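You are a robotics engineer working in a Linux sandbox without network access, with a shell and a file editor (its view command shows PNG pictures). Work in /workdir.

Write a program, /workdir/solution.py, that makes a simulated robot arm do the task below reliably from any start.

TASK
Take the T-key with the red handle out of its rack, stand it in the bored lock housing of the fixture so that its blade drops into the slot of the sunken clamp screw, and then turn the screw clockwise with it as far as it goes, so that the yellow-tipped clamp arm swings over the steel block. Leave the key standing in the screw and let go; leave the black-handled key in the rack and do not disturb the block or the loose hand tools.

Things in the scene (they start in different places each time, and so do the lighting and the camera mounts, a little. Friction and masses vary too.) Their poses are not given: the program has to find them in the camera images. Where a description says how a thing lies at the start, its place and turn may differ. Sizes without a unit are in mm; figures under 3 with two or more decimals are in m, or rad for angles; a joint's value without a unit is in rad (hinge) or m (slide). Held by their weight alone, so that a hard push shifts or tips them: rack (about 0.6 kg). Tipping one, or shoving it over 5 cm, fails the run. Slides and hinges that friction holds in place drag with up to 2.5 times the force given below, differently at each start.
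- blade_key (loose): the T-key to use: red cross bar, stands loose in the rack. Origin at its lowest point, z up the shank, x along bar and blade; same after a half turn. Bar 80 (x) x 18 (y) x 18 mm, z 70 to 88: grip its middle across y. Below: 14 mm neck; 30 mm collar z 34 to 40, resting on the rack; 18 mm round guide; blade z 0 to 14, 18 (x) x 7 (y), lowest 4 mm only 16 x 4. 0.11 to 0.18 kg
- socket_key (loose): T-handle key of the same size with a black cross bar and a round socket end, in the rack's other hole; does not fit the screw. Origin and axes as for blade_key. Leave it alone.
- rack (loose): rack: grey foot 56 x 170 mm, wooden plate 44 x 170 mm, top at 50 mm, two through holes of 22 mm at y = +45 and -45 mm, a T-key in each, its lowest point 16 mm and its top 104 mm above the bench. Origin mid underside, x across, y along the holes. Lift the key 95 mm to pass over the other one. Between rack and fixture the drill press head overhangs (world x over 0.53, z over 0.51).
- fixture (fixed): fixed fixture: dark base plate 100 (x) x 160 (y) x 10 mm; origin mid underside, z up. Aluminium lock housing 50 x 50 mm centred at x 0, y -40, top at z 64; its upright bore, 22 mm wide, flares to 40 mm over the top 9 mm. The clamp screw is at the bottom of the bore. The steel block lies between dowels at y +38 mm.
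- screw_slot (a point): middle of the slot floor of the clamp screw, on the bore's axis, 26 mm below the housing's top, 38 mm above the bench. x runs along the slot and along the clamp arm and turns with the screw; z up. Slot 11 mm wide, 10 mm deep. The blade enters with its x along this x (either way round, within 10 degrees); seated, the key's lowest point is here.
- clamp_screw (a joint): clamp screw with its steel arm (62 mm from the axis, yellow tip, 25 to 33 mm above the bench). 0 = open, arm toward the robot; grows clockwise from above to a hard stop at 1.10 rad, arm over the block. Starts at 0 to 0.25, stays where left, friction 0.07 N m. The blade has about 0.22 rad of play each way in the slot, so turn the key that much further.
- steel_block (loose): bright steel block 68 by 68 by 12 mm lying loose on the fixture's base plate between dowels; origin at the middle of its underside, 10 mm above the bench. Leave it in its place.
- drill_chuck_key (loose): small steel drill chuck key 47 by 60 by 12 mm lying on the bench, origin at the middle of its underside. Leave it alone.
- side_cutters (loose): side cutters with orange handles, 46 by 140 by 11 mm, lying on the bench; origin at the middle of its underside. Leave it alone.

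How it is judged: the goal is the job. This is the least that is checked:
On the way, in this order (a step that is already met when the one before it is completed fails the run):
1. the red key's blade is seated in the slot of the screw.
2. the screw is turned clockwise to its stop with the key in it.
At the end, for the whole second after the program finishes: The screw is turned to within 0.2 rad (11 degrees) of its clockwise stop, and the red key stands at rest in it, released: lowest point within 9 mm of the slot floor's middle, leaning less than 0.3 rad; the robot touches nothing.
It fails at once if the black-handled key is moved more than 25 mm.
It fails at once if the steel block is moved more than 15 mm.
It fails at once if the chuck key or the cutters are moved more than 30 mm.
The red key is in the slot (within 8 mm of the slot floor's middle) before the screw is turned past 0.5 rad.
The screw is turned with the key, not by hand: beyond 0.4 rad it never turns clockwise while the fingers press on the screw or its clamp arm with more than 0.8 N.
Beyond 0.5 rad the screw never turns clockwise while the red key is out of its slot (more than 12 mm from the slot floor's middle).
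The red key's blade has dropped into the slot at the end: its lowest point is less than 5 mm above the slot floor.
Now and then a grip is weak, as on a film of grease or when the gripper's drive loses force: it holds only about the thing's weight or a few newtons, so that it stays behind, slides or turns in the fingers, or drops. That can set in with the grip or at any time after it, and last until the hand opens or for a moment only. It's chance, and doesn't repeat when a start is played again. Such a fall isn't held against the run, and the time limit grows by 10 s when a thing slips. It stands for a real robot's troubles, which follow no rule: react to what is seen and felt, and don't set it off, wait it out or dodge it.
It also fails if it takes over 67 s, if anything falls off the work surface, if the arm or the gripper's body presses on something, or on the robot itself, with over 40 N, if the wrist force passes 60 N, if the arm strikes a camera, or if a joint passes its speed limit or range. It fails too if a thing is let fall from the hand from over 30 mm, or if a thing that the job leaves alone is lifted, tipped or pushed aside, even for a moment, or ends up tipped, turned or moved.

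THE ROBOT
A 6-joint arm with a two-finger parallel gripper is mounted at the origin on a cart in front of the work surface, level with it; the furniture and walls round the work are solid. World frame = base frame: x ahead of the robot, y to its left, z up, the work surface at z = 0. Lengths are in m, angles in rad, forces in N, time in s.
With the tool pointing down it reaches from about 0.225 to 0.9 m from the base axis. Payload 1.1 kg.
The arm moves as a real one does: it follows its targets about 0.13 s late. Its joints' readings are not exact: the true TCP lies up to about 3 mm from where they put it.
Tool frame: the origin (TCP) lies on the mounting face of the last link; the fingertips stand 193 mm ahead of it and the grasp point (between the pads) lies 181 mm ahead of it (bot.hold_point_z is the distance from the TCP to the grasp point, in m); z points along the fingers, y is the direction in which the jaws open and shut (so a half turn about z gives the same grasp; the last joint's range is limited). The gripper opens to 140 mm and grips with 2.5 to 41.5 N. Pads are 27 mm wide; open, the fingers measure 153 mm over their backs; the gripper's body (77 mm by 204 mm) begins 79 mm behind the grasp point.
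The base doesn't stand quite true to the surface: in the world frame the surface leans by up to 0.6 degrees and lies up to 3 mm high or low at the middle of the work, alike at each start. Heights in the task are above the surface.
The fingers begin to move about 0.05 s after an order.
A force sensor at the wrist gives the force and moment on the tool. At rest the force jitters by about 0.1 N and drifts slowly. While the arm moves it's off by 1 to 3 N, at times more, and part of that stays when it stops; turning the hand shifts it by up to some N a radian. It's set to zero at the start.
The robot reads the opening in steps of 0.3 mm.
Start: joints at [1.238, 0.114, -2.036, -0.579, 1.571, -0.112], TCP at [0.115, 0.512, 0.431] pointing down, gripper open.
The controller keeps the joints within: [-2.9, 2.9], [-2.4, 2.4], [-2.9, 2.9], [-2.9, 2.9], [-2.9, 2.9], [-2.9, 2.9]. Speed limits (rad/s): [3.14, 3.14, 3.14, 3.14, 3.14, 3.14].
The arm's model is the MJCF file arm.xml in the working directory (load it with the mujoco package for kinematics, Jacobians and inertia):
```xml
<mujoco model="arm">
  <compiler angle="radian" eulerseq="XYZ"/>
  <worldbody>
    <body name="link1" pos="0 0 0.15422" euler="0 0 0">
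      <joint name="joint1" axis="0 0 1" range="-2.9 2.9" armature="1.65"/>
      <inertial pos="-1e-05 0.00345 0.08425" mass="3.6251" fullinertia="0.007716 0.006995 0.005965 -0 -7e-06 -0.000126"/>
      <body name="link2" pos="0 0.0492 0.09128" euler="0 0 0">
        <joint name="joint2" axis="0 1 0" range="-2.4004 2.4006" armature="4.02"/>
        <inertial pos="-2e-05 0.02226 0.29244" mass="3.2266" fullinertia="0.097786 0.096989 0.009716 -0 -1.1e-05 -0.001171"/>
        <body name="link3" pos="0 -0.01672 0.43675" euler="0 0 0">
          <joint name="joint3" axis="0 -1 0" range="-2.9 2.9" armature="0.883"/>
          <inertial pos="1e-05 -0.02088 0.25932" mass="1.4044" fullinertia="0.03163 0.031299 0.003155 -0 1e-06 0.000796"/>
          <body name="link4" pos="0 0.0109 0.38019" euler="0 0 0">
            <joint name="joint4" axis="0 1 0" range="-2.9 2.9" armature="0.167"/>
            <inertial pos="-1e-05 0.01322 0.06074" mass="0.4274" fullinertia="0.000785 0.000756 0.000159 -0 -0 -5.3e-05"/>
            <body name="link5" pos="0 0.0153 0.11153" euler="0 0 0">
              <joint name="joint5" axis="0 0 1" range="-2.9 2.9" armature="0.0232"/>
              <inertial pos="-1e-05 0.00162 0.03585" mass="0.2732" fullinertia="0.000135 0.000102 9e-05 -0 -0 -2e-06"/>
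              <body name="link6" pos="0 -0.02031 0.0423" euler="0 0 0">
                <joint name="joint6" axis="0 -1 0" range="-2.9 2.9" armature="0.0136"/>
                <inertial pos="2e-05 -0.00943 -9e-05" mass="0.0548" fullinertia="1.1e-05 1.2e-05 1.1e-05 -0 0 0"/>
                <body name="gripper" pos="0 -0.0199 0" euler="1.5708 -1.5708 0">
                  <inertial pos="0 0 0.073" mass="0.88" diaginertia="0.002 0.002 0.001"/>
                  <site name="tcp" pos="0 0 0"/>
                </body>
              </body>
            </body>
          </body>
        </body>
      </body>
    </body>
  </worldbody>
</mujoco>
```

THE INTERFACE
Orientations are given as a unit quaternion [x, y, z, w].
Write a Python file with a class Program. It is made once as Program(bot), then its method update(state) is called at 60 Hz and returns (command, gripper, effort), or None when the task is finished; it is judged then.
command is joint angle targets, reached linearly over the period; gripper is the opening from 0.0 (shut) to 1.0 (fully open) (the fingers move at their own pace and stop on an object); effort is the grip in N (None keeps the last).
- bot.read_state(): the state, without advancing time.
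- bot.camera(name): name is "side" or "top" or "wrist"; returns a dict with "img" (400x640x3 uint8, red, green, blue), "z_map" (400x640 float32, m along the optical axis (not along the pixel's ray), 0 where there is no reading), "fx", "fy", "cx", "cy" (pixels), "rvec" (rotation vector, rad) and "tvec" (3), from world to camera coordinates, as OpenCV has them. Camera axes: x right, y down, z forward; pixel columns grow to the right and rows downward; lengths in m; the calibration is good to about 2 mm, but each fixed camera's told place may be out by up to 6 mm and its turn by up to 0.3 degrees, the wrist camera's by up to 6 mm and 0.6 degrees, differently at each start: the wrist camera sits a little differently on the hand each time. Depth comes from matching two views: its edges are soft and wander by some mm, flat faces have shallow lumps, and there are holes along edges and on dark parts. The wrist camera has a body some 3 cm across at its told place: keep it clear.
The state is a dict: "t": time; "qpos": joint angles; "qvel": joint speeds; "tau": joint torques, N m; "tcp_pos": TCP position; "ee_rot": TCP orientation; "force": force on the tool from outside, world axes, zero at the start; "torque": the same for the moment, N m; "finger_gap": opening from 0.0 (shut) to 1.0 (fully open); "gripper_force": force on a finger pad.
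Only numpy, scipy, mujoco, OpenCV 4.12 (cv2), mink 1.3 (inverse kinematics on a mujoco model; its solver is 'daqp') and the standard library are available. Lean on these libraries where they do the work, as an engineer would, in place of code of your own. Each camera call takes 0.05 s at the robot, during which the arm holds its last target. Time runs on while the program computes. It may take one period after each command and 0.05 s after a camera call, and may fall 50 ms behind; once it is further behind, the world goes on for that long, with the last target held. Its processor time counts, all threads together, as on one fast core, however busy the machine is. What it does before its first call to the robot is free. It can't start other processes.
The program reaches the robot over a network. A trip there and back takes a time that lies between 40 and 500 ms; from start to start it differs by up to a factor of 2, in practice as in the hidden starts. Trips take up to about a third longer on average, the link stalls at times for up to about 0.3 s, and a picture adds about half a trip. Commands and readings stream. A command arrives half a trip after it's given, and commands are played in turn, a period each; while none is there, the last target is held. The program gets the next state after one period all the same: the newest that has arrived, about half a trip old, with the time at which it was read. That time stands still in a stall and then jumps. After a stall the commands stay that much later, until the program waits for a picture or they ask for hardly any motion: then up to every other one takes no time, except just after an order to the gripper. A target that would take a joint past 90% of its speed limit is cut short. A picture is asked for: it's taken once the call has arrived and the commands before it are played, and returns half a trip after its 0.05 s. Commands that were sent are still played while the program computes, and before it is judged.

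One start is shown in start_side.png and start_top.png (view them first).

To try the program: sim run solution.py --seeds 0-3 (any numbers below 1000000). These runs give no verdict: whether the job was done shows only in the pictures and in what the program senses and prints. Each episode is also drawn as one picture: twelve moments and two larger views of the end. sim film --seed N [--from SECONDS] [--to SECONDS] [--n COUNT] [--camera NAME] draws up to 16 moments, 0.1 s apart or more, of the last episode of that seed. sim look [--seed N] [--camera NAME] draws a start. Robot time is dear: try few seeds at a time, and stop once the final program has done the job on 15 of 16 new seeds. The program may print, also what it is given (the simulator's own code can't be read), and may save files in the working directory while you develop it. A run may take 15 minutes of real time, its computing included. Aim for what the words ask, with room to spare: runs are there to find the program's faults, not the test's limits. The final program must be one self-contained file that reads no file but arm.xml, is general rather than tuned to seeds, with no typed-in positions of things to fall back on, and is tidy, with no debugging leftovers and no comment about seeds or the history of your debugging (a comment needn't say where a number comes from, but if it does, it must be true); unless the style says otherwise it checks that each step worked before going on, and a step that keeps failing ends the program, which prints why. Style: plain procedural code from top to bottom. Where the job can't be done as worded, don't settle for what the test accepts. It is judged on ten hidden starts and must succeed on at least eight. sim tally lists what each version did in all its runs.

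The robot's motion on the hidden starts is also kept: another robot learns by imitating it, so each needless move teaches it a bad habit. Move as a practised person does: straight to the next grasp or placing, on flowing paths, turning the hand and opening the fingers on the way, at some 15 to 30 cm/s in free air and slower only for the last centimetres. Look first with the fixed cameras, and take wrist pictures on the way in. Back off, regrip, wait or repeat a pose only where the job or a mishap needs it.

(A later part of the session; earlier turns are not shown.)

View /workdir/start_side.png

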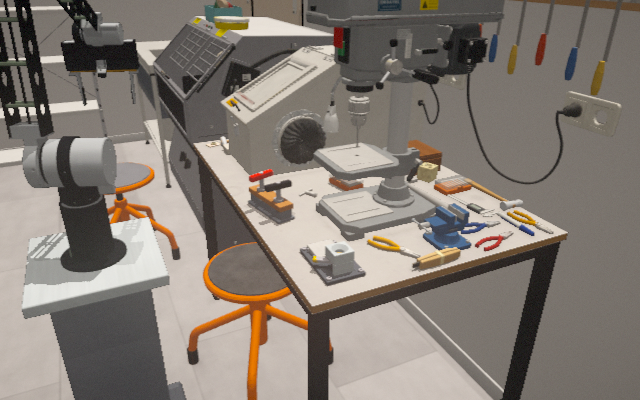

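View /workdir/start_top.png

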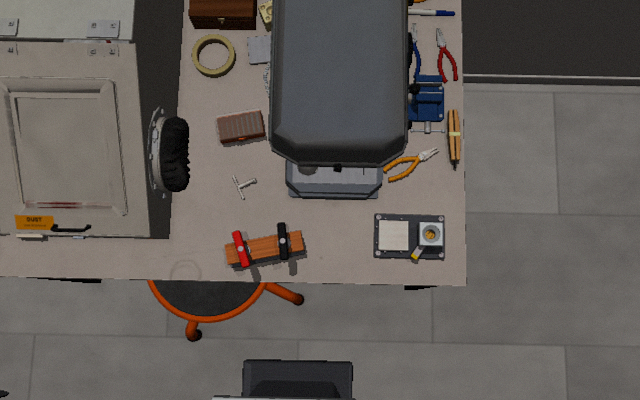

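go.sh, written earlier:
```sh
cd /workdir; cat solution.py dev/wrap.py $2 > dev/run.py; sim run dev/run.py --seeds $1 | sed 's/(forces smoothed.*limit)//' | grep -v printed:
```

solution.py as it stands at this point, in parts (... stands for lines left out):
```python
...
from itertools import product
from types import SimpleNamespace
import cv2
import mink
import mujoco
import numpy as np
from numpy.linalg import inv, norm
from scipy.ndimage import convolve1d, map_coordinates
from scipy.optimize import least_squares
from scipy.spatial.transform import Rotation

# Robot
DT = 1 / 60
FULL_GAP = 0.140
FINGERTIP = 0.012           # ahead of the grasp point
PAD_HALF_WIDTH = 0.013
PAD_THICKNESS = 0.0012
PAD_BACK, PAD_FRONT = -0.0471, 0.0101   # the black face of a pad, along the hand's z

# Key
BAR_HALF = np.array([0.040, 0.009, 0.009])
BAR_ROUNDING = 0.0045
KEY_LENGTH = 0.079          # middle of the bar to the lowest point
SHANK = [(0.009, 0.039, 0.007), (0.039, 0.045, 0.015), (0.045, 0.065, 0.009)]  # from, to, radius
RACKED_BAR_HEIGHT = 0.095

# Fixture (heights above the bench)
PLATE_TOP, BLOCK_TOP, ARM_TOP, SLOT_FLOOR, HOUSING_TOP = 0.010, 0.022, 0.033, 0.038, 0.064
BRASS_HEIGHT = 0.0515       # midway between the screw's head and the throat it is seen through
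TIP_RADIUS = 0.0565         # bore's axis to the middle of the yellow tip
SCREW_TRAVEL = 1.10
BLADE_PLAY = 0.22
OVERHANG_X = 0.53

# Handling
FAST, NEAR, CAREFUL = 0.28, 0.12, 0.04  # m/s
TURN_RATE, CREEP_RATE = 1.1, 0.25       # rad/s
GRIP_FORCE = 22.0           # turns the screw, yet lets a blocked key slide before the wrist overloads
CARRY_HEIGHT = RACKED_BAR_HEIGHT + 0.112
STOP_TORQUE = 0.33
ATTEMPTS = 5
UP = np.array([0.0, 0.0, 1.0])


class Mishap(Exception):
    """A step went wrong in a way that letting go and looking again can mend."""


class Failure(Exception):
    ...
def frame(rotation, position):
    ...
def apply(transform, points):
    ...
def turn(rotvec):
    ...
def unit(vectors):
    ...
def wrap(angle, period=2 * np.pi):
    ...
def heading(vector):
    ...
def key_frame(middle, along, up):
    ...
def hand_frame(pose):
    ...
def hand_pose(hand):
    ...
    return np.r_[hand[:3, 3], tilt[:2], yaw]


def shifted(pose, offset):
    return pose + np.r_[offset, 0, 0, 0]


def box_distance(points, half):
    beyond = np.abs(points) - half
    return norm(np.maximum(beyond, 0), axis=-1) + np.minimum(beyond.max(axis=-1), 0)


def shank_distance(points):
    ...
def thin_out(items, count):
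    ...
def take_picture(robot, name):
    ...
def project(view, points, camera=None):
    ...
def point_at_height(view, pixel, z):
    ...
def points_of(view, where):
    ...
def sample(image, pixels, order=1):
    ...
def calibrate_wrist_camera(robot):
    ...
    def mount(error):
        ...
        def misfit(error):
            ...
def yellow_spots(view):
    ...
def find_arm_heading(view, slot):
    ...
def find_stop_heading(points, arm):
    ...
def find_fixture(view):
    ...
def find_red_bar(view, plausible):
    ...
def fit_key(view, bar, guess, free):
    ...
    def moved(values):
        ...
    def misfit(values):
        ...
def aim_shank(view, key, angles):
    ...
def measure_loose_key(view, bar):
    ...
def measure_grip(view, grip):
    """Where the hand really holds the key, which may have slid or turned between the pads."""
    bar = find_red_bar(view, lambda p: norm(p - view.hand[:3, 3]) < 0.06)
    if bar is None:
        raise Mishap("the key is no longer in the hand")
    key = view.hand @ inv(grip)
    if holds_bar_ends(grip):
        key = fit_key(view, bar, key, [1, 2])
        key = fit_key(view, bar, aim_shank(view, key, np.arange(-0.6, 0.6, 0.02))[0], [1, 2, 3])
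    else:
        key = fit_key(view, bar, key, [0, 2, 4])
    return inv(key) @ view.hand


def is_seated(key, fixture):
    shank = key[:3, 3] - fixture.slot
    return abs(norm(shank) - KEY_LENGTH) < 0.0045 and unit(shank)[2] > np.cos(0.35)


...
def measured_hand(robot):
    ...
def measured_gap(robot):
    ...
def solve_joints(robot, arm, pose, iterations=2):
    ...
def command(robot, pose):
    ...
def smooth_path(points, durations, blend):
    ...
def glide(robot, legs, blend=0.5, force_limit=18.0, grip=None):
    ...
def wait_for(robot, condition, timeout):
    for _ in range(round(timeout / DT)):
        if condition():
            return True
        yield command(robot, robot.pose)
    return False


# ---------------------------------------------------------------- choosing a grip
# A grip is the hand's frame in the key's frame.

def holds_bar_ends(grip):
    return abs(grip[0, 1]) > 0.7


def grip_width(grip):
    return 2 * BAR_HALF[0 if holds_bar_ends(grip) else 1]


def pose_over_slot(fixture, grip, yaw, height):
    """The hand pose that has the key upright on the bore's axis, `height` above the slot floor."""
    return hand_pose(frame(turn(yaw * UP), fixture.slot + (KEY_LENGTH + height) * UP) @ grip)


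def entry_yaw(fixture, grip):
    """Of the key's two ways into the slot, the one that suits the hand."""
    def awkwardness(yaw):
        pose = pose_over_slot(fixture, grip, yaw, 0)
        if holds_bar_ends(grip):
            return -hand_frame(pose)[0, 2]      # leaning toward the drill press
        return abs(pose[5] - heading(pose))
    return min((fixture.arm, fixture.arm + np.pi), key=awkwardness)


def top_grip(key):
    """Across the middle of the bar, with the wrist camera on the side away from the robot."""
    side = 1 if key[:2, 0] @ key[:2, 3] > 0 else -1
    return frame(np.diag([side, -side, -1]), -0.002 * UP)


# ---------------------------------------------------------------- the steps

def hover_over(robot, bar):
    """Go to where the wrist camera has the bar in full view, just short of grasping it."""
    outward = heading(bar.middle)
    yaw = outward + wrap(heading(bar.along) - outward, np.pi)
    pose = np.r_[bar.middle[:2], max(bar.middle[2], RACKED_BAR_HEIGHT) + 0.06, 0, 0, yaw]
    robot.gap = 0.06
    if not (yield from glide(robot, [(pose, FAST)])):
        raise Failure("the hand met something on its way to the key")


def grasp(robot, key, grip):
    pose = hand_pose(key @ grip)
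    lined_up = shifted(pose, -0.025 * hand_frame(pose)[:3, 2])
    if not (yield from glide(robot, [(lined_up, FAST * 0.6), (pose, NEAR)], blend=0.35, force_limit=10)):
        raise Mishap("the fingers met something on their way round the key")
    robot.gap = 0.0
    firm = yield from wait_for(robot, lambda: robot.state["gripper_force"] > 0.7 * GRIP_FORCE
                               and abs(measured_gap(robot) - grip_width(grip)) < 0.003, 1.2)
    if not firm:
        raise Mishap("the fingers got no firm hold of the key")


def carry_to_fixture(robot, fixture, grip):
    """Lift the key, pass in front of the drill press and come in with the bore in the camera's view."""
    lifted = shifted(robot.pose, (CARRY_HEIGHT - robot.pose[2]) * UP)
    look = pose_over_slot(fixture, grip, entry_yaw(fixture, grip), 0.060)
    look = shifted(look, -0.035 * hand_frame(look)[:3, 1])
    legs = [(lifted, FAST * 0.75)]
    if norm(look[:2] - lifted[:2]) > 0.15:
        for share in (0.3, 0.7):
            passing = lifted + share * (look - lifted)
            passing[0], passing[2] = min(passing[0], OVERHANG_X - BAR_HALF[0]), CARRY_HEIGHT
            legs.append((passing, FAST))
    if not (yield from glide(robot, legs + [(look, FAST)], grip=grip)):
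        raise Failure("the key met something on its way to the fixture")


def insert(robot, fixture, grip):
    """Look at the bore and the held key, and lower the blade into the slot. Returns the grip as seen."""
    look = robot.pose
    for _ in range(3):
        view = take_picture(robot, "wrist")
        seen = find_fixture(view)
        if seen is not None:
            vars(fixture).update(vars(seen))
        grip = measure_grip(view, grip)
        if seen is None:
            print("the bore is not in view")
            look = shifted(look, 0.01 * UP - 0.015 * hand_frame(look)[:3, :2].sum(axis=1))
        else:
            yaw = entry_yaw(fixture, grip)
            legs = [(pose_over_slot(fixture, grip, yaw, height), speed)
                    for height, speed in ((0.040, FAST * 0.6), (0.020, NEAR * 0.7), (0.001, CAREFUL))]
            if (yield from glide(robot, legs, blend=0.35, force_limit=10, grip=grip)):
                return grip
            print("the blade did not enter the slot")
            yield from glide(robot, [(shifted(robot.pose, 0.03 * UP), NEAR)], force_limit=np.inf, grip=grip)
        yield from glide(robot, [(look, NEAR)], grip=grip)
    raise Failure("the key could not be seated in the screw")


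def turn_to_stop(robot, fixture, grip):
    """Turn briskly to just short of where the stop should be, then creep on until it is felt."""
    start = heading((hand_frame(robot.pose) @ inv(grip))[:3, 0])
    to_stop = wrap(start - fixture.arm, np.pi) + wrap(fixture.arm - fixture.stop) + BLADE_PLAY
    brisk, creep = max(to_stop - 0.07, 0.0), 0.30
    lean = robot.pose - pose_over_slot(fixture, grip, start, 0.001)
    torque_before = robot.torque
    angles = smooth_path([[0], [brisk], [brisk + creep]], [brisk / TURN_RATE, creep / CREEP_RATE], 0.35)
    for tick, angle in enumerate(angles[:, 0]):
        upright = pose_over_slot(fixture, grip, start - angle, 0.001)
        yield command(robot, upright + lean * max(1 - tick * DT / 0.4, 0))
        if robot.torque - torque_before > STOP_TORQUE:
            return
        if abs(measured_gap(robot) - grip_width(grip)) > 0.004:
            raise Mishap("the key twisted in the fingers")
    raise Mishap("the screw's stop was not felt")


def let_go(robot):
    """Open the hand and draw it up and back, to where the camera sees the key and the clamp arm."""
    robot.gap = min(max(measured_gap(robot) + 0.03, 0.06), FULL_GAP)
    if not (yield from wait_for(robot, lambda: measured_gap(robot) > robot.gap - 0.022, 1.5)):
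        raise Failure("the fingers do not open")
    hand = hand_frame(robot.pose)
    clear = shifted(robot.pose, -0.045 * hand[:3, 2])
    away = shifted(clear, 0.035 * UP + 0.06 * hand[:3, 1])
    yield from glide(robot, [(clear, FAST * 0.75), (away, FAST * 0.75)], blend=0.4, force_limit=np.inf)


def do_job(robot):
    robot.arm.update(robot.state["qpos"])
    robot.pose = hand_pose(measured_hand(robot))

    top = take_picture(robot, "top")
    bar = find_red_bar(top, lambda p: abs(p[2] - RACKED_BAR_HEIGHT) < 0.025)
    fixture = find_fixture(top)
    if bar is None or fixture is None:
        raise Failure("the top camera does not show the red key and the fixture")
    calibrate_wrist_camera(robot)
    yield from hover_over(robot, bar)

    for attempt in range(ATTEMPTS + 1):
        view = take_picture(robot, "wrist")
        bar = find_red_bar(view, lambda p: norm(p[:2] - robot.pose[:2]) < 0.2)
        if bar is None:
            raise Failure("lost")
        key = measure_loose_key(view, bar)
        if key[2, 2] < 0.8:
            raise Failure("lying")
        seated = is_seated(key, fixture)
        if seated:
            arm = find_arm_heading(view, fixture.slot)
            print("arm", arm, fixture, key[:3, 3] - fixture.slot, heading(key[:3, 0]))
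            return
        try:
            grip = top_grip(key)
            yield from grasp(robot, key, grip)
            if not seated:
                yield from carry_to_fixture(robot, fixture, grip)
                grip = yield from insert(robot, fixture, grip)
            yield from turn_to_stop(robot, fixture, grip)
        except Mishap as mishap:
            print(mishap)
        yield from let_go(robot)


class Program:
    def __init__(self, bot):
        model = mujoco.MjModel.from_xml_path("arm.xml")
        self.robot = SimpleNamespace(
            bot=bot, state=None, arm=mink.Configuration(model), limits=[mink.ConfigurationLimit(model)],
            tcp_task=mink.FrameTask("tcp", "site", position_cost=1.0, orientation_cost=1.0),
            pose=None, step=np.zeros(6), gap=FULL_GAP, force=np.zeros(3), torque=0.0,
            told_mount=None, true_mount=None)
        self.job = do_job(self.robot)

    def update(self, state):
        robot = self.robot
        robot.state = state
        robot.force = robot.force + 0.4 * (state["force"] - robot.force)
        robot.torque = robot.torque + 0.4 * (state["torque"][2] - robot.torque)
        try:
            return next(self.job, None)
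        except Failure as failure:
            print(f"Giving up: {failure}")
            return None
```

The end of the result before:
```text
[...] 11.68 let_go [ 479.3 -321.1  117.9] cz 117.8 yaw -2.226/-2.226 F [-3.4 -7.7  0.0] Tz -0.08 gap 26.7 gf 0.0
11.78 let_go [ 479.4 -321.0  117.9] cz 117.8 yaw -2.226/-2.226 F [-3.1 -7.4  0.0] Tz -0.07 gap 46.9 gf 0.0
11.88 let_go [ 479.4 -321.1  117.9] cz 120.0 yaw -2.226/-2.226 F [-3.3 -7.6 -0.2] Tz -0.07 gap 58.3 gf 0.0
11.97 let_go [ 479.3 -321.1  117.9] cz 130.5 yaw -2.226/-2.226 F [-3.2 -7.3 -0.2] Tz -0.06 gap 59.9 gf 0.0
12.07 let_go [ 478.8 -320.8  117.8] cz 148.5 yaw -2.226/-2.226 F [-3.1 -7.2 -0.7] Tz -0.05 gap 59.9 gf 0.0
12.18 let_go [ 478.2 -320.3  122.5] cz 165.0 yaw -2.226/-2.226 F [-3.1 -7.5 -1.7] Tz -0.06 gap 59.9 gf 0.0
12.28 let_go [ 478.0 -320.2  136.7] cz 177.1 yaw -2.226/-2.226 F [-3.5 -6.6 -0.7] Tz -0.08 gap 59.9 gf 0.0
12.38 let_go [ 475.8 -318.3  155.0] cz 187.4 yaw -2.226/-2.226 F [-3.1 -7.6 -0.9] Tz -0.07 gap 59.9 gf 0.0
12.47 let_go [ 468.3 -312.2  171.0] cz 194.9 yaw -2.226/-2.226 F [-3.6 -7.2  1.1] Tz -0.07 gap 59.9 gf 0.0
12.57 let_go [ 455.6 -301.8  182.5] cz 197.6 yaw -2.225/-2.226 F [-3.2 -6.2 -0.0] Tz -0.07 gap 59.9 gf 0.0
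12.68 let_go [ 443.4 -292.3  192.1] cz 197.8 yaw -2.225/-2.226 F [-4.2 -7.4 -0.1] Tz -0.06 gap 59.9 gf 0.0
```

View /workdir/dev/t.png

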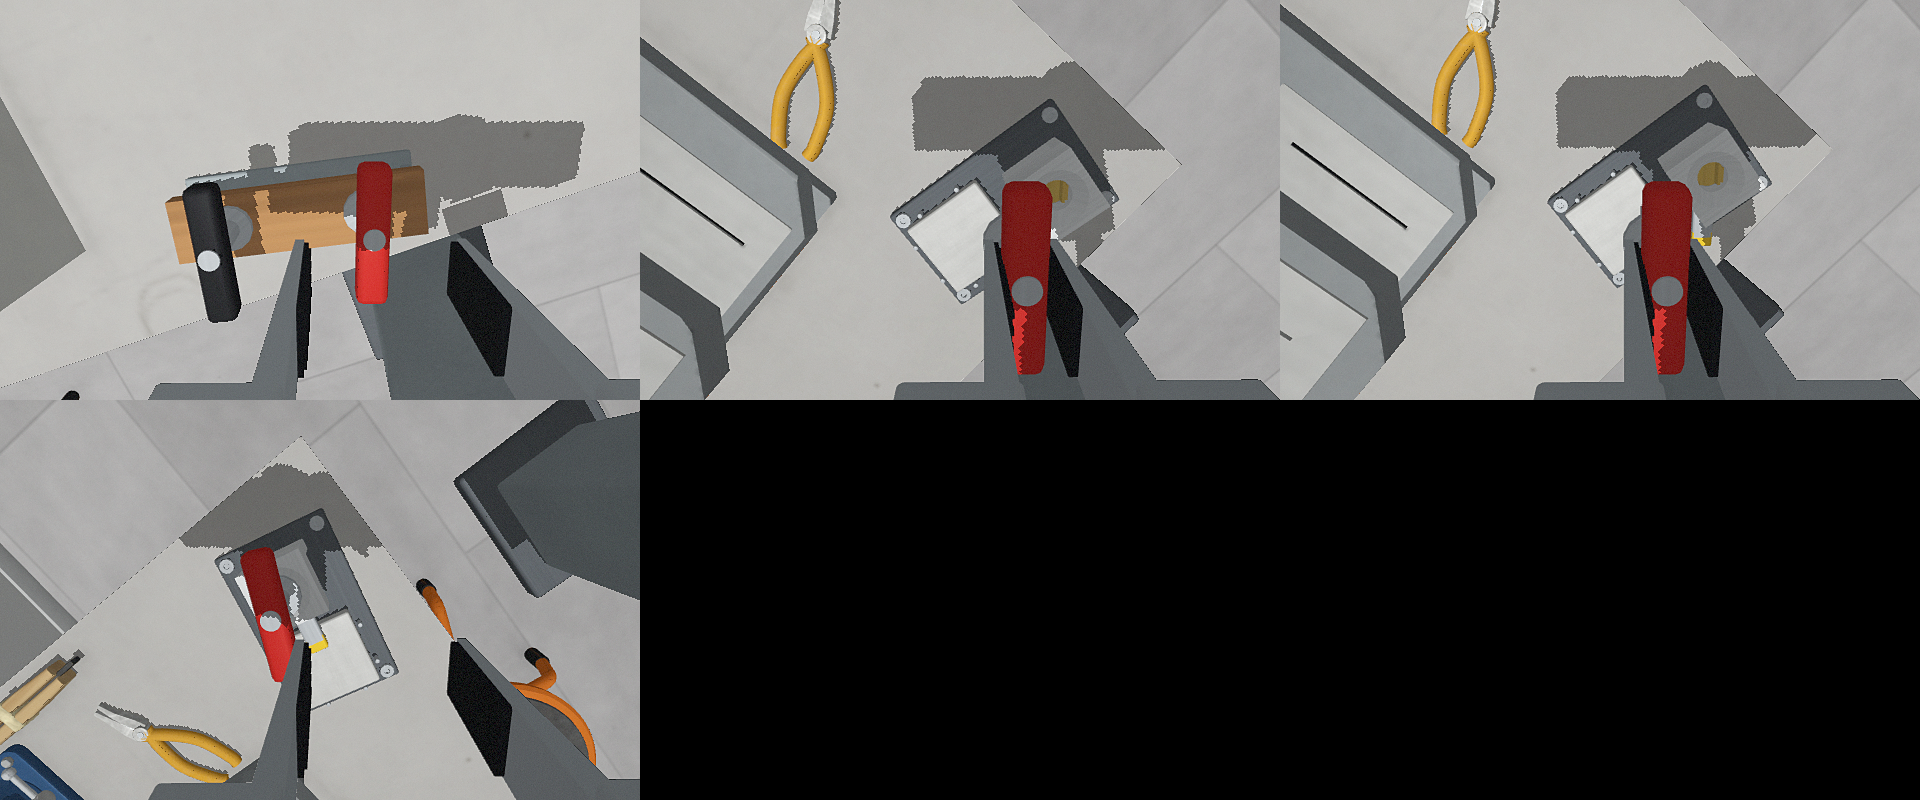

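```bash
cd /workdir; cat > dev/ed.py <<'E'
s=open('solution.py').read()
a=s.index('# ---------------------------------------------------------------- choosing a grip');b=s.index('class Program:')
s=s[:a]+'''# ---------------------------------------------------------------- choosing a grip
# A grip is the hand's frame in the key's frame. The top grip does the job; the others, with the
# jaws closing along the bar, serve only to get a fallen key upright again.

def is_top_grip(grip):
    return abs(grip[1, 1]) > 0.7 and norm(grip[:3, 3]) < 0.03


def grip_width(grip):
    if is_top_grip(grip):
        return 2 * BAR_HALF[1]
    return 2 * (BAR_HALF[0] if norm(grip[:3, 3]) < 0.03 else COLLAR_RADIUS)


def pose_over_slot(fixture, grip, yaw, height):
    """The hand pose that has the key upright on the bore's axis, `height` above the slot floor."""
    return hand_pose(frame(turn(yaw * UP), fixture.slot + (KEY_LENGTH + height) * UP) @ grip)


def entry_yaw(fixture, grip):
    """Of the key's two ways into the slot, the one with the wrist camera facing away from the robot."""
    def outwardness(yaw):
        return np.cos(pose_over_slot(fixture, grip, yaw, 0)[5])
    return max((fixture.arm, fixture.arm + np.pi), key=outwardness)


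def top_grip(key):
    """Across the middle of the bar, the way round that keeps the last joint nearer its middle."""
    side = 1 if key[:2, 0] @ key[:2, 3] > 0 else -1
    return frame(np.diag([side, -side, -1]), -0.002 * UP)


def grip_on_fallen_key(key, reach, jaws, back):
    """A grip `reach` down the shank from world directions, with the fingertips clear of the ground."""
    z = unit(jaws * (jaws @ back) - back)
    x = np.cross(jaws, z)
    lowest_corner = FINGERTIP * abs(z[2]) + PAD_HALF_WIDTH * abs(x[2])
    position = key[:3, 3] - reach * key[:3, 2] + (lowest_corner - BAR_HALF[1] + 0.003) * UP
    return inv(key) @ frame(np.column_stack([x, jaws, z]), position)


def raising_grip(key):
    """On the bar's ends at a slant, so that the hand can hold the key both lying and upright."""
    side = np.sign(key[2, 1])
    back = np.cos(RAISING_SLANT) * key[:3, 2] + np.sin(RAISING_SLANT) * side * key[:3, 1]
    return grip_on_fallen_key(key, 0.0, -side * key[:3, 0], back)


def clearance(key, grip, obstacles):
    """How far the open hand stays from the obstacle points when it takes this grip."""
    points = apply(inv(key @ grip), obstacles)
    finger = (grip_width(grip) + FINGER_ROOM) / 2 + 0.005
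    boxes = HAND_BOXES + [((0, y, -0.035), (0.014, 0.005, 0.047)) for y in (finger, -finger)]
    return min(box_distance(points - middle, half).min() for middle, half in boxes)


def room_to_raise(key, obstacles):
    """The raising grip's clearance; none unless the hand leans sideways, as the wrist can."""
    sideways = abs(wrap(heading(key[:3, 2]) - heading(key[:3, 3])))
    if abs(key[2, 0]) > 0.35 or key[2, 2] < -0.3 or not 1.1 < sideways < 2.3:
        return -np.inf
    return clearance(key, raising_grip(key), obstacles)


def obstacles_round(key, view, scene):
    points = points_of(view, np.s_[::5, ::5])
    local = apply(inv(key), points)
    off_key = np.minimum(box_distance(local, BAR_HALF), shank_distance(local)) > 0.009
    below_hand = (points[:, 2] > 0.007) & (points[:, 2] < view.hand[2, 3] - 0.04)
    near = norm(scene.obstacles - key[:3, 3], axis=1) < 0.45
    return np.vstack([points[off_key & below_hand], scene.obstacles[near]])


def free_place(key, scene, obstacles):
    """Where between rack and fixture to lay a fallen key, and which way round, for raising it."""
    best, most_room = None, 0.0
    for share, sideways in product(np.linspace(0.2, 0.7, 11), (-2.1, -1.8, -1.5, 1.5, 1.8, 2.1)):
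        spot = scene.rack + share * (scene.fixture.slot - scene.rack)
        up_shank = turn((heading(spot) + sideways) * UP)[:, 0]
        middle = np.r_[spot[:2], BAR_HALF[1]] + 0.03 * up_shank
        place = key_frame(middle, np.sign(key[2, 1]) * np.cross(UP, up_shank), up_shank)
        room = min(room_to_raise(place, obstacles), norm(obstacles[:, :2] - spot[:2], axis=1).min() - 0.045)
        if room > most_room:
            best, most_room = place, room
    if best is None:
        raise Failure("there is no room on the bench to raise the fallen key")
    return best


# ---------------------------------------------------------------- the steps

def hover_over(robot, bar):
    """Go to where the wrist camera has the bar in full view, just short of grasping it."""
    outward = heading(bar.middle)
    standing = bar.middle[2] > HOUSING_TOP
    yaw = outward + (wrap(heading(bar.along) - outward, np.pi) if standing else 0)
    pose = np.r_[min(bar.middle[0], OVERHANG_X), bar.middle[1],
                 max(bar.middle[2], RACKED_BAR_HEIGHT) + 0.06, 0, 0, yaw]
    robot.gap = OPEN_GAP if standing else FULL_GAP
    if not (yield from glide(robot, [(pose, FAST)])):
        raise Failure("the hand met something on its way to the key")


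def look_at_key(robot, scene):
    """Measure the loose key with the wrist camera, going over to it if it is not under the hand."""
    def on_bench(point):
        return (-0.02 < point[2] < 0.16 and point[0] < OVERHANG_X + 0.15
                and norm(point - (scene.rack + scene.fixture.slot) / 2) < 0.4)

    for _ in range(3):
        view = take_picture(robot, "wrist")
        bar = find_red_bar(view, on_bench)
        if bar is not None:
            reach = 0.07 if bar.middle[2] > HOUSING_TOP else 0.015
            aim = np.minimum(bar.middle[:2], [OVERHANG_X, np.inf])
            if norm(aim - robot.pose[:2]) < reach and norm(robot.pose[3:5]) < 0.3:
                return view, measure_loose_key(view, bar)
        for name in ("top", "side"):
            bar = bar or find_red_bar(take_picture(robot, name), on_bench)
        if bar is None:
            yield from glide(robot, [(shifted(robot.pose, [-0.08, 0, 0]), FAST)])
        else:
            yield from hover_over(robot, bar)
    raise Failure("the red key can't be found")


def grasp(robot, key, grip):
    pose = hand_pose(key @ grip)
    back = -hand_frame(pose)[:3, 2]
    if is_top_grip(grip):
        legs = [(shifted(pose, 0.025 * back), BRISK), (pose, NEAR)]
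    else:
        robot.gap = grip_width(grip) + FINGER_ROOM
        legs = [(at_height(pose, robot.pose[2]), FAST), (shifted(pose, 0.03 * UP), BRISK), (pose, CAREFUL)]
    if not (yield from glide(robot, legs, blend=0.35, force_limit=14)):
        raise Mishap("the fingers met something on their way round the key")
    robot.gap = 0.0
    firm = yield from wait_for(robot, lambda: robot.state["gripper_force"] > 0.7 * GRIP_FORCE
                               and abs(measured_gap(robot) - grip_width(grip)) < 0.003, 1.2)
    if not firm:
        raise Mishap("the fingers got no firm hold of the key")


def lay_out(robot, key, scene, obstacles):
    """Take an awkwardly fallen key from above and lay it where it can be raised."""
    across = unit(np.cross(UP, key[:3, 2]))
    grips = [grip_on_fallen_key(key, reach, side * jaws, UP) for side in (1, -1)
             for reach, jaws in ((0.0, key[:3, 0]), (COLLAR_REACH, across)) if abs(jaws[2]) < 0.6]
    place = free_place(key, scene, obstacles)

    def merit(grip):
        twist = max(abs(hand_pose(k @ grip)[5] - heading(k[:3, 3])) for k in (key, place))
        return min(clearance(key, grip, obstacles), 0.008) - 0.001 * twist - (twist > 2.8)

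    grip = max(grips, key=merit)
    if merit(grip) < -0.004:
        raise Failure("the key has fallen where the hand can't get at it")
    yield from grasp(robot, key, grip)
    down = shifted(hand_pose(place @ grip), (COLLAR_RADIUS - BAR_HALF[1] + 0.002) * UP)
    legs = [(at_height(robot.pose, 0.14), BRISK), (at_height(down, 0.14), FAST),
            (shifted(down, 0.02 * UP), BRISK), (down, CAREFUL)]
    arrived = yield from glide(robot, legs, grip=grip)
    if not arrived and robot.pose[2] > down[2] + 0.025:
        raise Failure("the fallen key met something as it was moved")


def carry_to_fixture(robot, key, fixture, grip):
    """Lift the key, pass in front of the drill press and come in with the bore in the camera's view."""
    look = pose_over_slot(fixture, grip, entry_yaw(fixture, grip), 0.065)
    if is_top_grip(grip):
        way_out, lane, stand_off = key[:3, 2], OVERHANG_X - BAR_HALF[0], [-0.045, 0.05, 0]
    else:
        way_out, lane, stand_off = UP, OVERHANG_X - KEY_LENGTH, [-0.11, 0, -0.015]
    look = shifted(look, turn(look[5] * UP) @ stand_off)
    free = shifted(robot.pose, 0.025 * way_out)
    lifted = at_height(free, CARRY_HEIGHT)
    legs = [(free, NEAR), (lifted, FAST * 0.8)]
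    if norm(look[:2] - lifted[:2]) > 0.12:
        for share in (0.3, 0.7):
            passing = at_height(lifted + share * (look - lifted), CARRY_HEIGHT)
            passing[0] = min(passing[0], lane)
            legs.append((passing, FAST))
    if not (yield from glide(robot, legs + [(look, FAST)], grip=grip)):
        raise Failure("the key met something on its way to the fixture")


def insert(robot, scene, grip):
    """Look at the bore and the held key, and lower the blade into the slot. Returns the grip as seen."""
    look = robot.pose
    for _ in range(3):
        view = take_picture(robot, "wrist")
        fixture = find_fixture(view)
        scene.fixture = fixture or scene.fixture
        grip = measure_grip(view, grip)
        if fixture is None:
            print("The bore is not in view; looking again.")
            look = shifted(look, turn(look[5] * UP) @ [-0.02, 0.01, 0])
            legs = [(look, NEAR)]
        else:
            yaw = entry_yaw(fixture, grip)
            legs = [(pose_over_slot(fixture, grip, yaw, height), speed)
                    for height, speed in ((0.045, BRISK), (0.020, NEAR * 0.7), (SEAT_GAP, CAREFUL))]
            if (yield from glide(robot, legs, blend=0.35, force_limit=12, grip=grip)):
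                return grip
            print("The blade did not enter the slot; looking again.")
            legs = [(shifted(robot.pose, 0.035 * UP), NEAR), (look, BRISK)]
        yield from glide(robot, legs, force_limit=np.inf, grip=grip)
    raise Failure("the key could not be seated in the screw")


def turn_to_stop(robot, fixture, grip):
    """Turn briskly to where the stop should be, then creep on until it is felt."""
    start = heading((hand_frame(robot.pose) @ inv(grip))[:3, 0])
    brisk = max(wrap(start - fixture.arm, np.pi) + wrap(fixture.arm - fixture.stop) + BLADE_PLAY, 0.0)
    creep = 0.45
    lean = robot.pose - pose_over_slot(fixture, grip, start, SEAT_GAP)
    torque_before = robot.torque
    angles = smooth_path([[0], [brisk], [brisk + creep]], [brisk / TURN_RATE, creep / CREEP_RATE], 0.35)
    for tick, angle in enumerate(angles[:, 0]):
        upright = pose_over_slot(fixture, grip, start - angle, SEAT_GAP)
        yield command(robot, upright + lean * max(1 - tick * DT / 0.4, 0))
        if robot.torque - torque_before > STOP_TORQUE * (1 if angle >= brisk else 1.6):
            return
        if abs(measured_gap(robot) - grip_width(grip)) > 0.004:
            raise Mishap("the key twisted in the fingers")
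    raise Mishap("the screw's stop was not felt")


def let_go(robot, fixture):
    """Open the hand and draw it back to where the wrist camera can see how things stand."""
    held = measured_gap(robot)
    robot.gap = min(max(held + FINGER_ROOM, OPEN_GAP), FULL_GAP)
    if not (yield from wait_for(robot, lambda: measured_gap(robot) > min(held + 0.01, 0.13), 1.5)):
        raise Failure("the fingers do not open")
    rise = np.clip(LOOK_HEIGHT - 0.02 - robot.pose[2], 0, 0.045)
    clear = shifted(robot.pose, -rise * hand_frame(robot.pose)[:3, 2])
    away = at_height(clear, max(clear[2], LOOK_HEIGHT))
    if norm(robot.pose[:2] - fixture.slot[:2]) < 0.03:
        away = shifted(away, turn(away[5] * UP) @ [-0.03, -0.045, 0])   # past the bar, to see the arm
    yield from glide(robot, [(clear, BRISK), (away, BRISK)], blend=0.4, force_limit=np.inf)


def survey(robot):
    """Find the red bar, the fixture and what stands on the bench with the top camera."""
    for _ in range(3):
        view = take_picture(robot, "top")
        bar = find_red_bar(view, lambda point: abs(point[2] - RACKED_BAR_HEIGHT) < 0.025)
        fixture = find_fixture(view)
        if bar is not None and fixture is not None:
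            points = points_of(view, np.s_[::3, ::3])
            red_key = (norm(points - bar.middle, axis=1) < 0.055) & (points[:, 2] > 0.06)
            obstacles = points[(points[:, 2] > 0.025) & ~red_key]
            return bar, SimpleNamespace(rack=bar.middle, fixture=fixture, obstacles=obstacles)
    raise Failure("the top camera does not show the red key and the fixture")


def do_job(robot):
    """Each round looks at the key and does what remains; without a mishap the second finds it done."""
    robot.arm.update(robot.state["qpos"])
    robot.pose = hand_pose(measured_hand(robot))
    bar, scene = survey(robot)
    calibrate_wrist_camera(robot)
    yield from hover_over(robot, bar)

    for rounds_left in range(ROUNDS, -1, -1):
        view, key = yield from look_at_key(robot, scene)
        seated = is_seated(key, scene.fixture)
        if seated and is_at_stop(view, key, scene.fixture):
            print("Done: the key stands in the screw and the clamp arm is at its stop.")
            return
        if rounds_left == 0:
            raise Failure(f"the job is still not done after {ROUNDS} tries")
        try:
            if key[2, 2] > 0.75:
                grip = top_grip(key)
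            else:
                obstacles = obstacles_round(key, view, scene)
                grip = raising_grip(key) if room_to_raise(key, obstacles) > 0.003 else None
            if grip is None:
                yield from lay_out(robot, key, scene, obstacles)
            else:
                yield from grasp(robot, key, grip)
                if not seated:
                    yield from carry_to_fixture(robot, key, scene.fixture, grip)
                    grip = yield from insert(robot, scene, grip)
                if is_top_grip(grip):
                    yield from turn_to_stop(robot, scene.fixture, grip)
        except Mishap as mishap:
            print(f"Mishap: {mishap}.")
        yield from let_go(robot, scene.fixture)


'''+s[b:]
def R(a,b):
    global s
    assert a in s,a
    s=s.replace(a,b)
R('''    if holds_bar_ends(grip):
        key = fit_key(view, bar, key, [1, 2])
        key = fit_key(view, bar, aim_shank(view, key, np.arange(-0.6, 0.6, 0.02))[0], [1, 2, 3])
    else:
        key = fit_key(view, bar, key, [0, 2, 4])
''','''    if is_top_grip(grip):
        key = fit_key(view, bar, key, [0, 2, 4])
    else:
        key = fit_key(view, bar, key, [1, 2])
        key = fit_key(view, bar, aim_shank(view, key, np.arange(-0.6, 0.6, 0.02))[0], [1, 2, 3])
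''')
R('''unit(shank)[2] > np.cos(0.35)
''','''unit(shank)[2] > np.cos(0.3)


def is_at_stop(view, key, fixture):
    """Judge by the yellow tip; if that is hidden, by how far the seated blade must have pushed it."""
    arm = find_arm_heading(view, fixture.slot)
    if arm is None:
        arm = heading(key[:3, 0]) + BLADE_PLAY
    return abs(wrap(arm - fixture.stop, np.pi)) < 0.1
''')
R('''def box_distance''','''def at_height(pose, z):
    return shifted(pose, (z - pose[2]) * UP)


def box_distance''')
R('''SHANK = [(0.009, 0.039, 0.007), (0.039, 0.045, 0.015), (0.045, 0.065, 0.009)]  # from, to, radius
''','''COLLAR_REACH, COLLAR_RADIUS = 0.042, 0.015
SHANK = [(0.009, 0.039, 0.007), (0.039, 0.045, COLLAR_RADIUS), (0.045, 0.065, 0.009)]  # from, to, radius
''')
R('''along the hand's z
''','''along the hand's z
HAND_BOXES = [((0, 0, -0.130), (0.039, 0.102, 0.051)),          # middle and half size: body,
              ((0.077, -0.021, -0.161), (0.025, 0.025, 0.025)),  # camera,
              ((0, 0, -0.220), (0.05, 0.05, 0.04))]              # wrist
''')
R('FAST, NEAR, CAREFUL = 0.28, 0.12, 0.04  # m/s','FAST, BRISK, NEAR, CAREFUL = 0.28, 0.18, 0.12, 0.04     # m/s')
R('TURN_RATE, CREEP_RATE = 1.1, 0.25       # rad/s','TURN_RATE, CREEP_RATE = 1.1, 0.3                        # rad/s')
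R('''STOP_TORQUE = 0.33
ATTEMPTS = 5
''','''LOOK_HEIGHT = 0.19
OPEN_GAP = 0.06
FINGER_ROOM = 0.02          # how much wider than a fallen key the fingers open
SEAT_GAP = 0.001            # the held blade stays this far off the slot floor
STOP_TORQUE = 0.28          # N m, well above the screw's friction
RAISING_SLANT = 0.95        # between fingers and shank when a fallen key is raised
ROUNDS = 6
''')
R("    off_key = np.minimum(box_distance(local, BAR_HALF), shank_distance(local)) > 0.009\n",
"""    blade = box_distance(local + (KEY_LENGTH - 0.007) * UP, [0.009, 0.004, 0.007])
    off_key = np.min([box_distance(local, BAR_HALF), shank_distance(local), blade], axis=0) > 0.009
""")
R('''    return abs(grip[1, 1]) > 0.7 and norm(grip[:3, 3]) < 0.03''','''    return abs(grip[1, 1]) > 0.99''')
open('solution.py','w').write(s)
E
python dev/ed.py; sh dev/go.sh 2-9
```

```text
seed 2: ran (12.9 s)
  peaks : {'wrist_N': 3.48, 'joint_speed': 0.35}
      key-slot mm [-41.3666 359.9808  54.8423] up [0. 0. 1.] yaw-stop -1.492 arm0-stop 1.070
      grip shift mm [0.3582 0.     0.2052] deg [ 0.     -0.5399 -0.    ]
      key-slot mm [ 0.5729  0.1521 79.0868] up [0. 0. 1.] yaw-stop -0.266 arm0-stop 1.050
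    Done: the key stands in the screw and the clamp arm is at its stop.
      final arm-stop -0.015
      r_660982 hover_over 0.0, grasp 2.8, carry_to_fixture 4.1, insert 6.2, turn_to_stop 7.9, let_go 10.1
seed 3: ran (12.96 s)
  peaks : {'wrist_N': 3.92, 'joint_speed': 0.35}
      key-slot mm [ 23.5706 429.3076  49.702 ] up [0. 0. 1.] yaw-stop -1.411 arm0-stop 0.920
      grip shift mm [ 0.0956 -0.      0.1916] deg [ 0.     -0.7245  0.    ]
      key-slot mm [ 0.2904 -0.376  79.203 ] up [0. 0. 1.] yaw-stop -0.263 arm0-stop 0.910
    Done: the key stands in the screw and the clamp arm is at its stop.
      final arm-stop -0.014
      r_763388 hover_over 0.0, grasp 2.8, carry_to_fixture 4.1, insert 6.5, turn_to_stop 8.1, let_go 10.2
seed 4: ran (13.04 s)
  peaks : {'wrist_N': 2.33, 'joint_speed': 0.35}
      key-slot mm [-29.7428 428.5633  60.1018] up [0. 0. 1.] yaw-stop -1.447 arm0-stop 1.050
      grip shift mm [-0.1193 -0.     -0.1285] deg [ 0.      0.5631 -0.    ]
      key-slot mm [ 0.4015 -0.4102 78.9641] up [0. 0. 1.] yaw-stop -0.185 arm0-stop 1.030
    Done: the key stands in the screw and the clamp arm is at its stop.
      final arm-stop -0.017
      r_739369 hover_over 0.0, grasp 2.8, carry_to_fixture 4.2, insert 6.6, turn_to_stop 8.3, let_go 10.4
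seed 5: ran (16.07 s)
  peaks : {'wrist_N': 3.31, 'joint_speed': 0.35}
      key-slot mm [  6.1921 449.6775  63.9452] up [0. 0. 1.] yaw-stop -1.445 arm0-stop 0.870
    Mishap: the key slipped out of the fingers.
      key-slot mm [  6.1116 449.5628  63.859 ] up [0. 0. 1.] yaw-stop -1.444 arm0-stop 0.870
      grip shift mm [ 0.3165  0.     -0.2307] deg [-0.     -0.5324  0.    ]
      key-slot mm [-0.2007 -0.3324 78.8042] up [0. 0. 1.] yaw-stop -0.263 arm0-stop 0.850
    Done: the key stands in the screw and the clamp arm is at its stop.
      final arm-stop -0.001
      r_752813 hover_over 0.0, grasp 2.8, carry_to_fixture 4.2, let_go 5.0, grasp 5.7, carry_to_fixture 7.2, insert 9.7, turn_to_stop 11.3, let_go 13.4
seed 6: ran (13.07 s)
  peaks : {'wrist_N': 5.01, 'joint_speed': 0.35}
      key-slot mm [-11.146  332.2921  54.5322] up [0. 0. 1.] yaw-stop -1.264 arm0-stop 0.980
      grip shift mm [ 0.1574 -0.     -4.9833] deg [-0.     -0.9883  0.    ]
      key-slot mm [-0.3488 -0.1333 78.8164] up [0. 0. 1.] yaw-stop -0.244 arm0-stop 0.980
    Done: the key stands in the screw and the clamp arm is at its stop.
      final arm-stop 0.000
      r_62807 hover_over 0.0, grasp 3.1, carry_to_fixture 4.5, insert 6.6, turn_to_stop 8.2, let_go 10.3
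seed 7: ran (13.06 s)
  peaks : {'wrist_N': 3.9, 'joint_speed': 0.35}
      key-slot mm [ -4.4807 402.0479  56.9408] up [0. 0. 1.] yaw-stop -1.517 arm0-stop 0.980
      grip shift mm [ 0.3847 -0.      0.0014] deg [-0.     -0.3767  0.    ]
      key-slot mm [-0.0112 -0.0982 78.8624] up [0. 0. 1.] yaw-stop -0.251 arm0-stop 0.950
    Done: the key stands in the screw and the clamp arm is at its stop.
      final arm-stop -0.006
      r_982525 hover_over 0.0, grasp 2.8, carry_to_fixture 4.2, insert 6.5, turn_to_stop 8.1, let_go 10.2
seed 8: ran (13.05 s)
  peaks : {'wrist_N': 3.51, 'joint_speed': 0.35}
      key-slot mm [ 15.2073 399.83    54.903 ] up [0. 0. 1.] yaw-stop 1.357 arm0-stop 1.000
      grip shift mm [ 0.3363 -0.     -0.0588] deg [ 0.     -0.4738 -0.    ]
      key-slot mm [ 0.4229  0.2329 78.9915] up [0. 0. 1.] yaw-stop -0.247 arm0-stop 0.980
    Done: the key stands in the screw and the clamp arm is at its stop.
      final arm-stop 0.001
      r_778681 hover_over 0.0, grasp 2.8, carry_to_fixture 4.3, insert 6.6, turn_to_stop 8.2, let_go 10.2
seed 9: ran (12.94 s)
  peaks : {'wrist_N': 2.97, 'joint_speed': 0.35}
      key-slot mm [-64.7531 349.8137  54.8079] up [0. 0. 1.] yaw-stop 1.418 arm0-stop 1.070
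      grip shift mm [ 0.618   0.     -0.2085] deg [ 0.     -0.2045 -0.    ]
      key-slot mm [ 0.627  -0.1752 79.203 ] up [0. 0. 1.] yaw-stop -0.253 arm0-stop 1.060
    Done: the key stands in the screw and the clamp arm is at its stop.
      final arm-stop 0.001
      r_730250 hover_over 0.0, grasp 2.9, carry_to_fixture 4.3, insert 6.4, turn_to_stop 8.1, let_go 10.2
seed 2 drawn, picture: /workdir/pics/film_21_2.png
seed 3 drawn, picture: /workdir/pics/film_21_3.png
seed 4 drawn, picture: /workdir/pics/film_21_4.png
seed 5 drawn, picture: /workdir/pics/film_21_5.png
seed 6 drawn, picture: /workdir/pics/film_21_6.png
seed 7 drawn, picture: /workdir/pics/film_21_7.png
seed 8 drawn, picture: /workdir/pics/film_21_8.png
seed 9 drawn, picture: /workdir/pics/film_21_9.png
8 run
```

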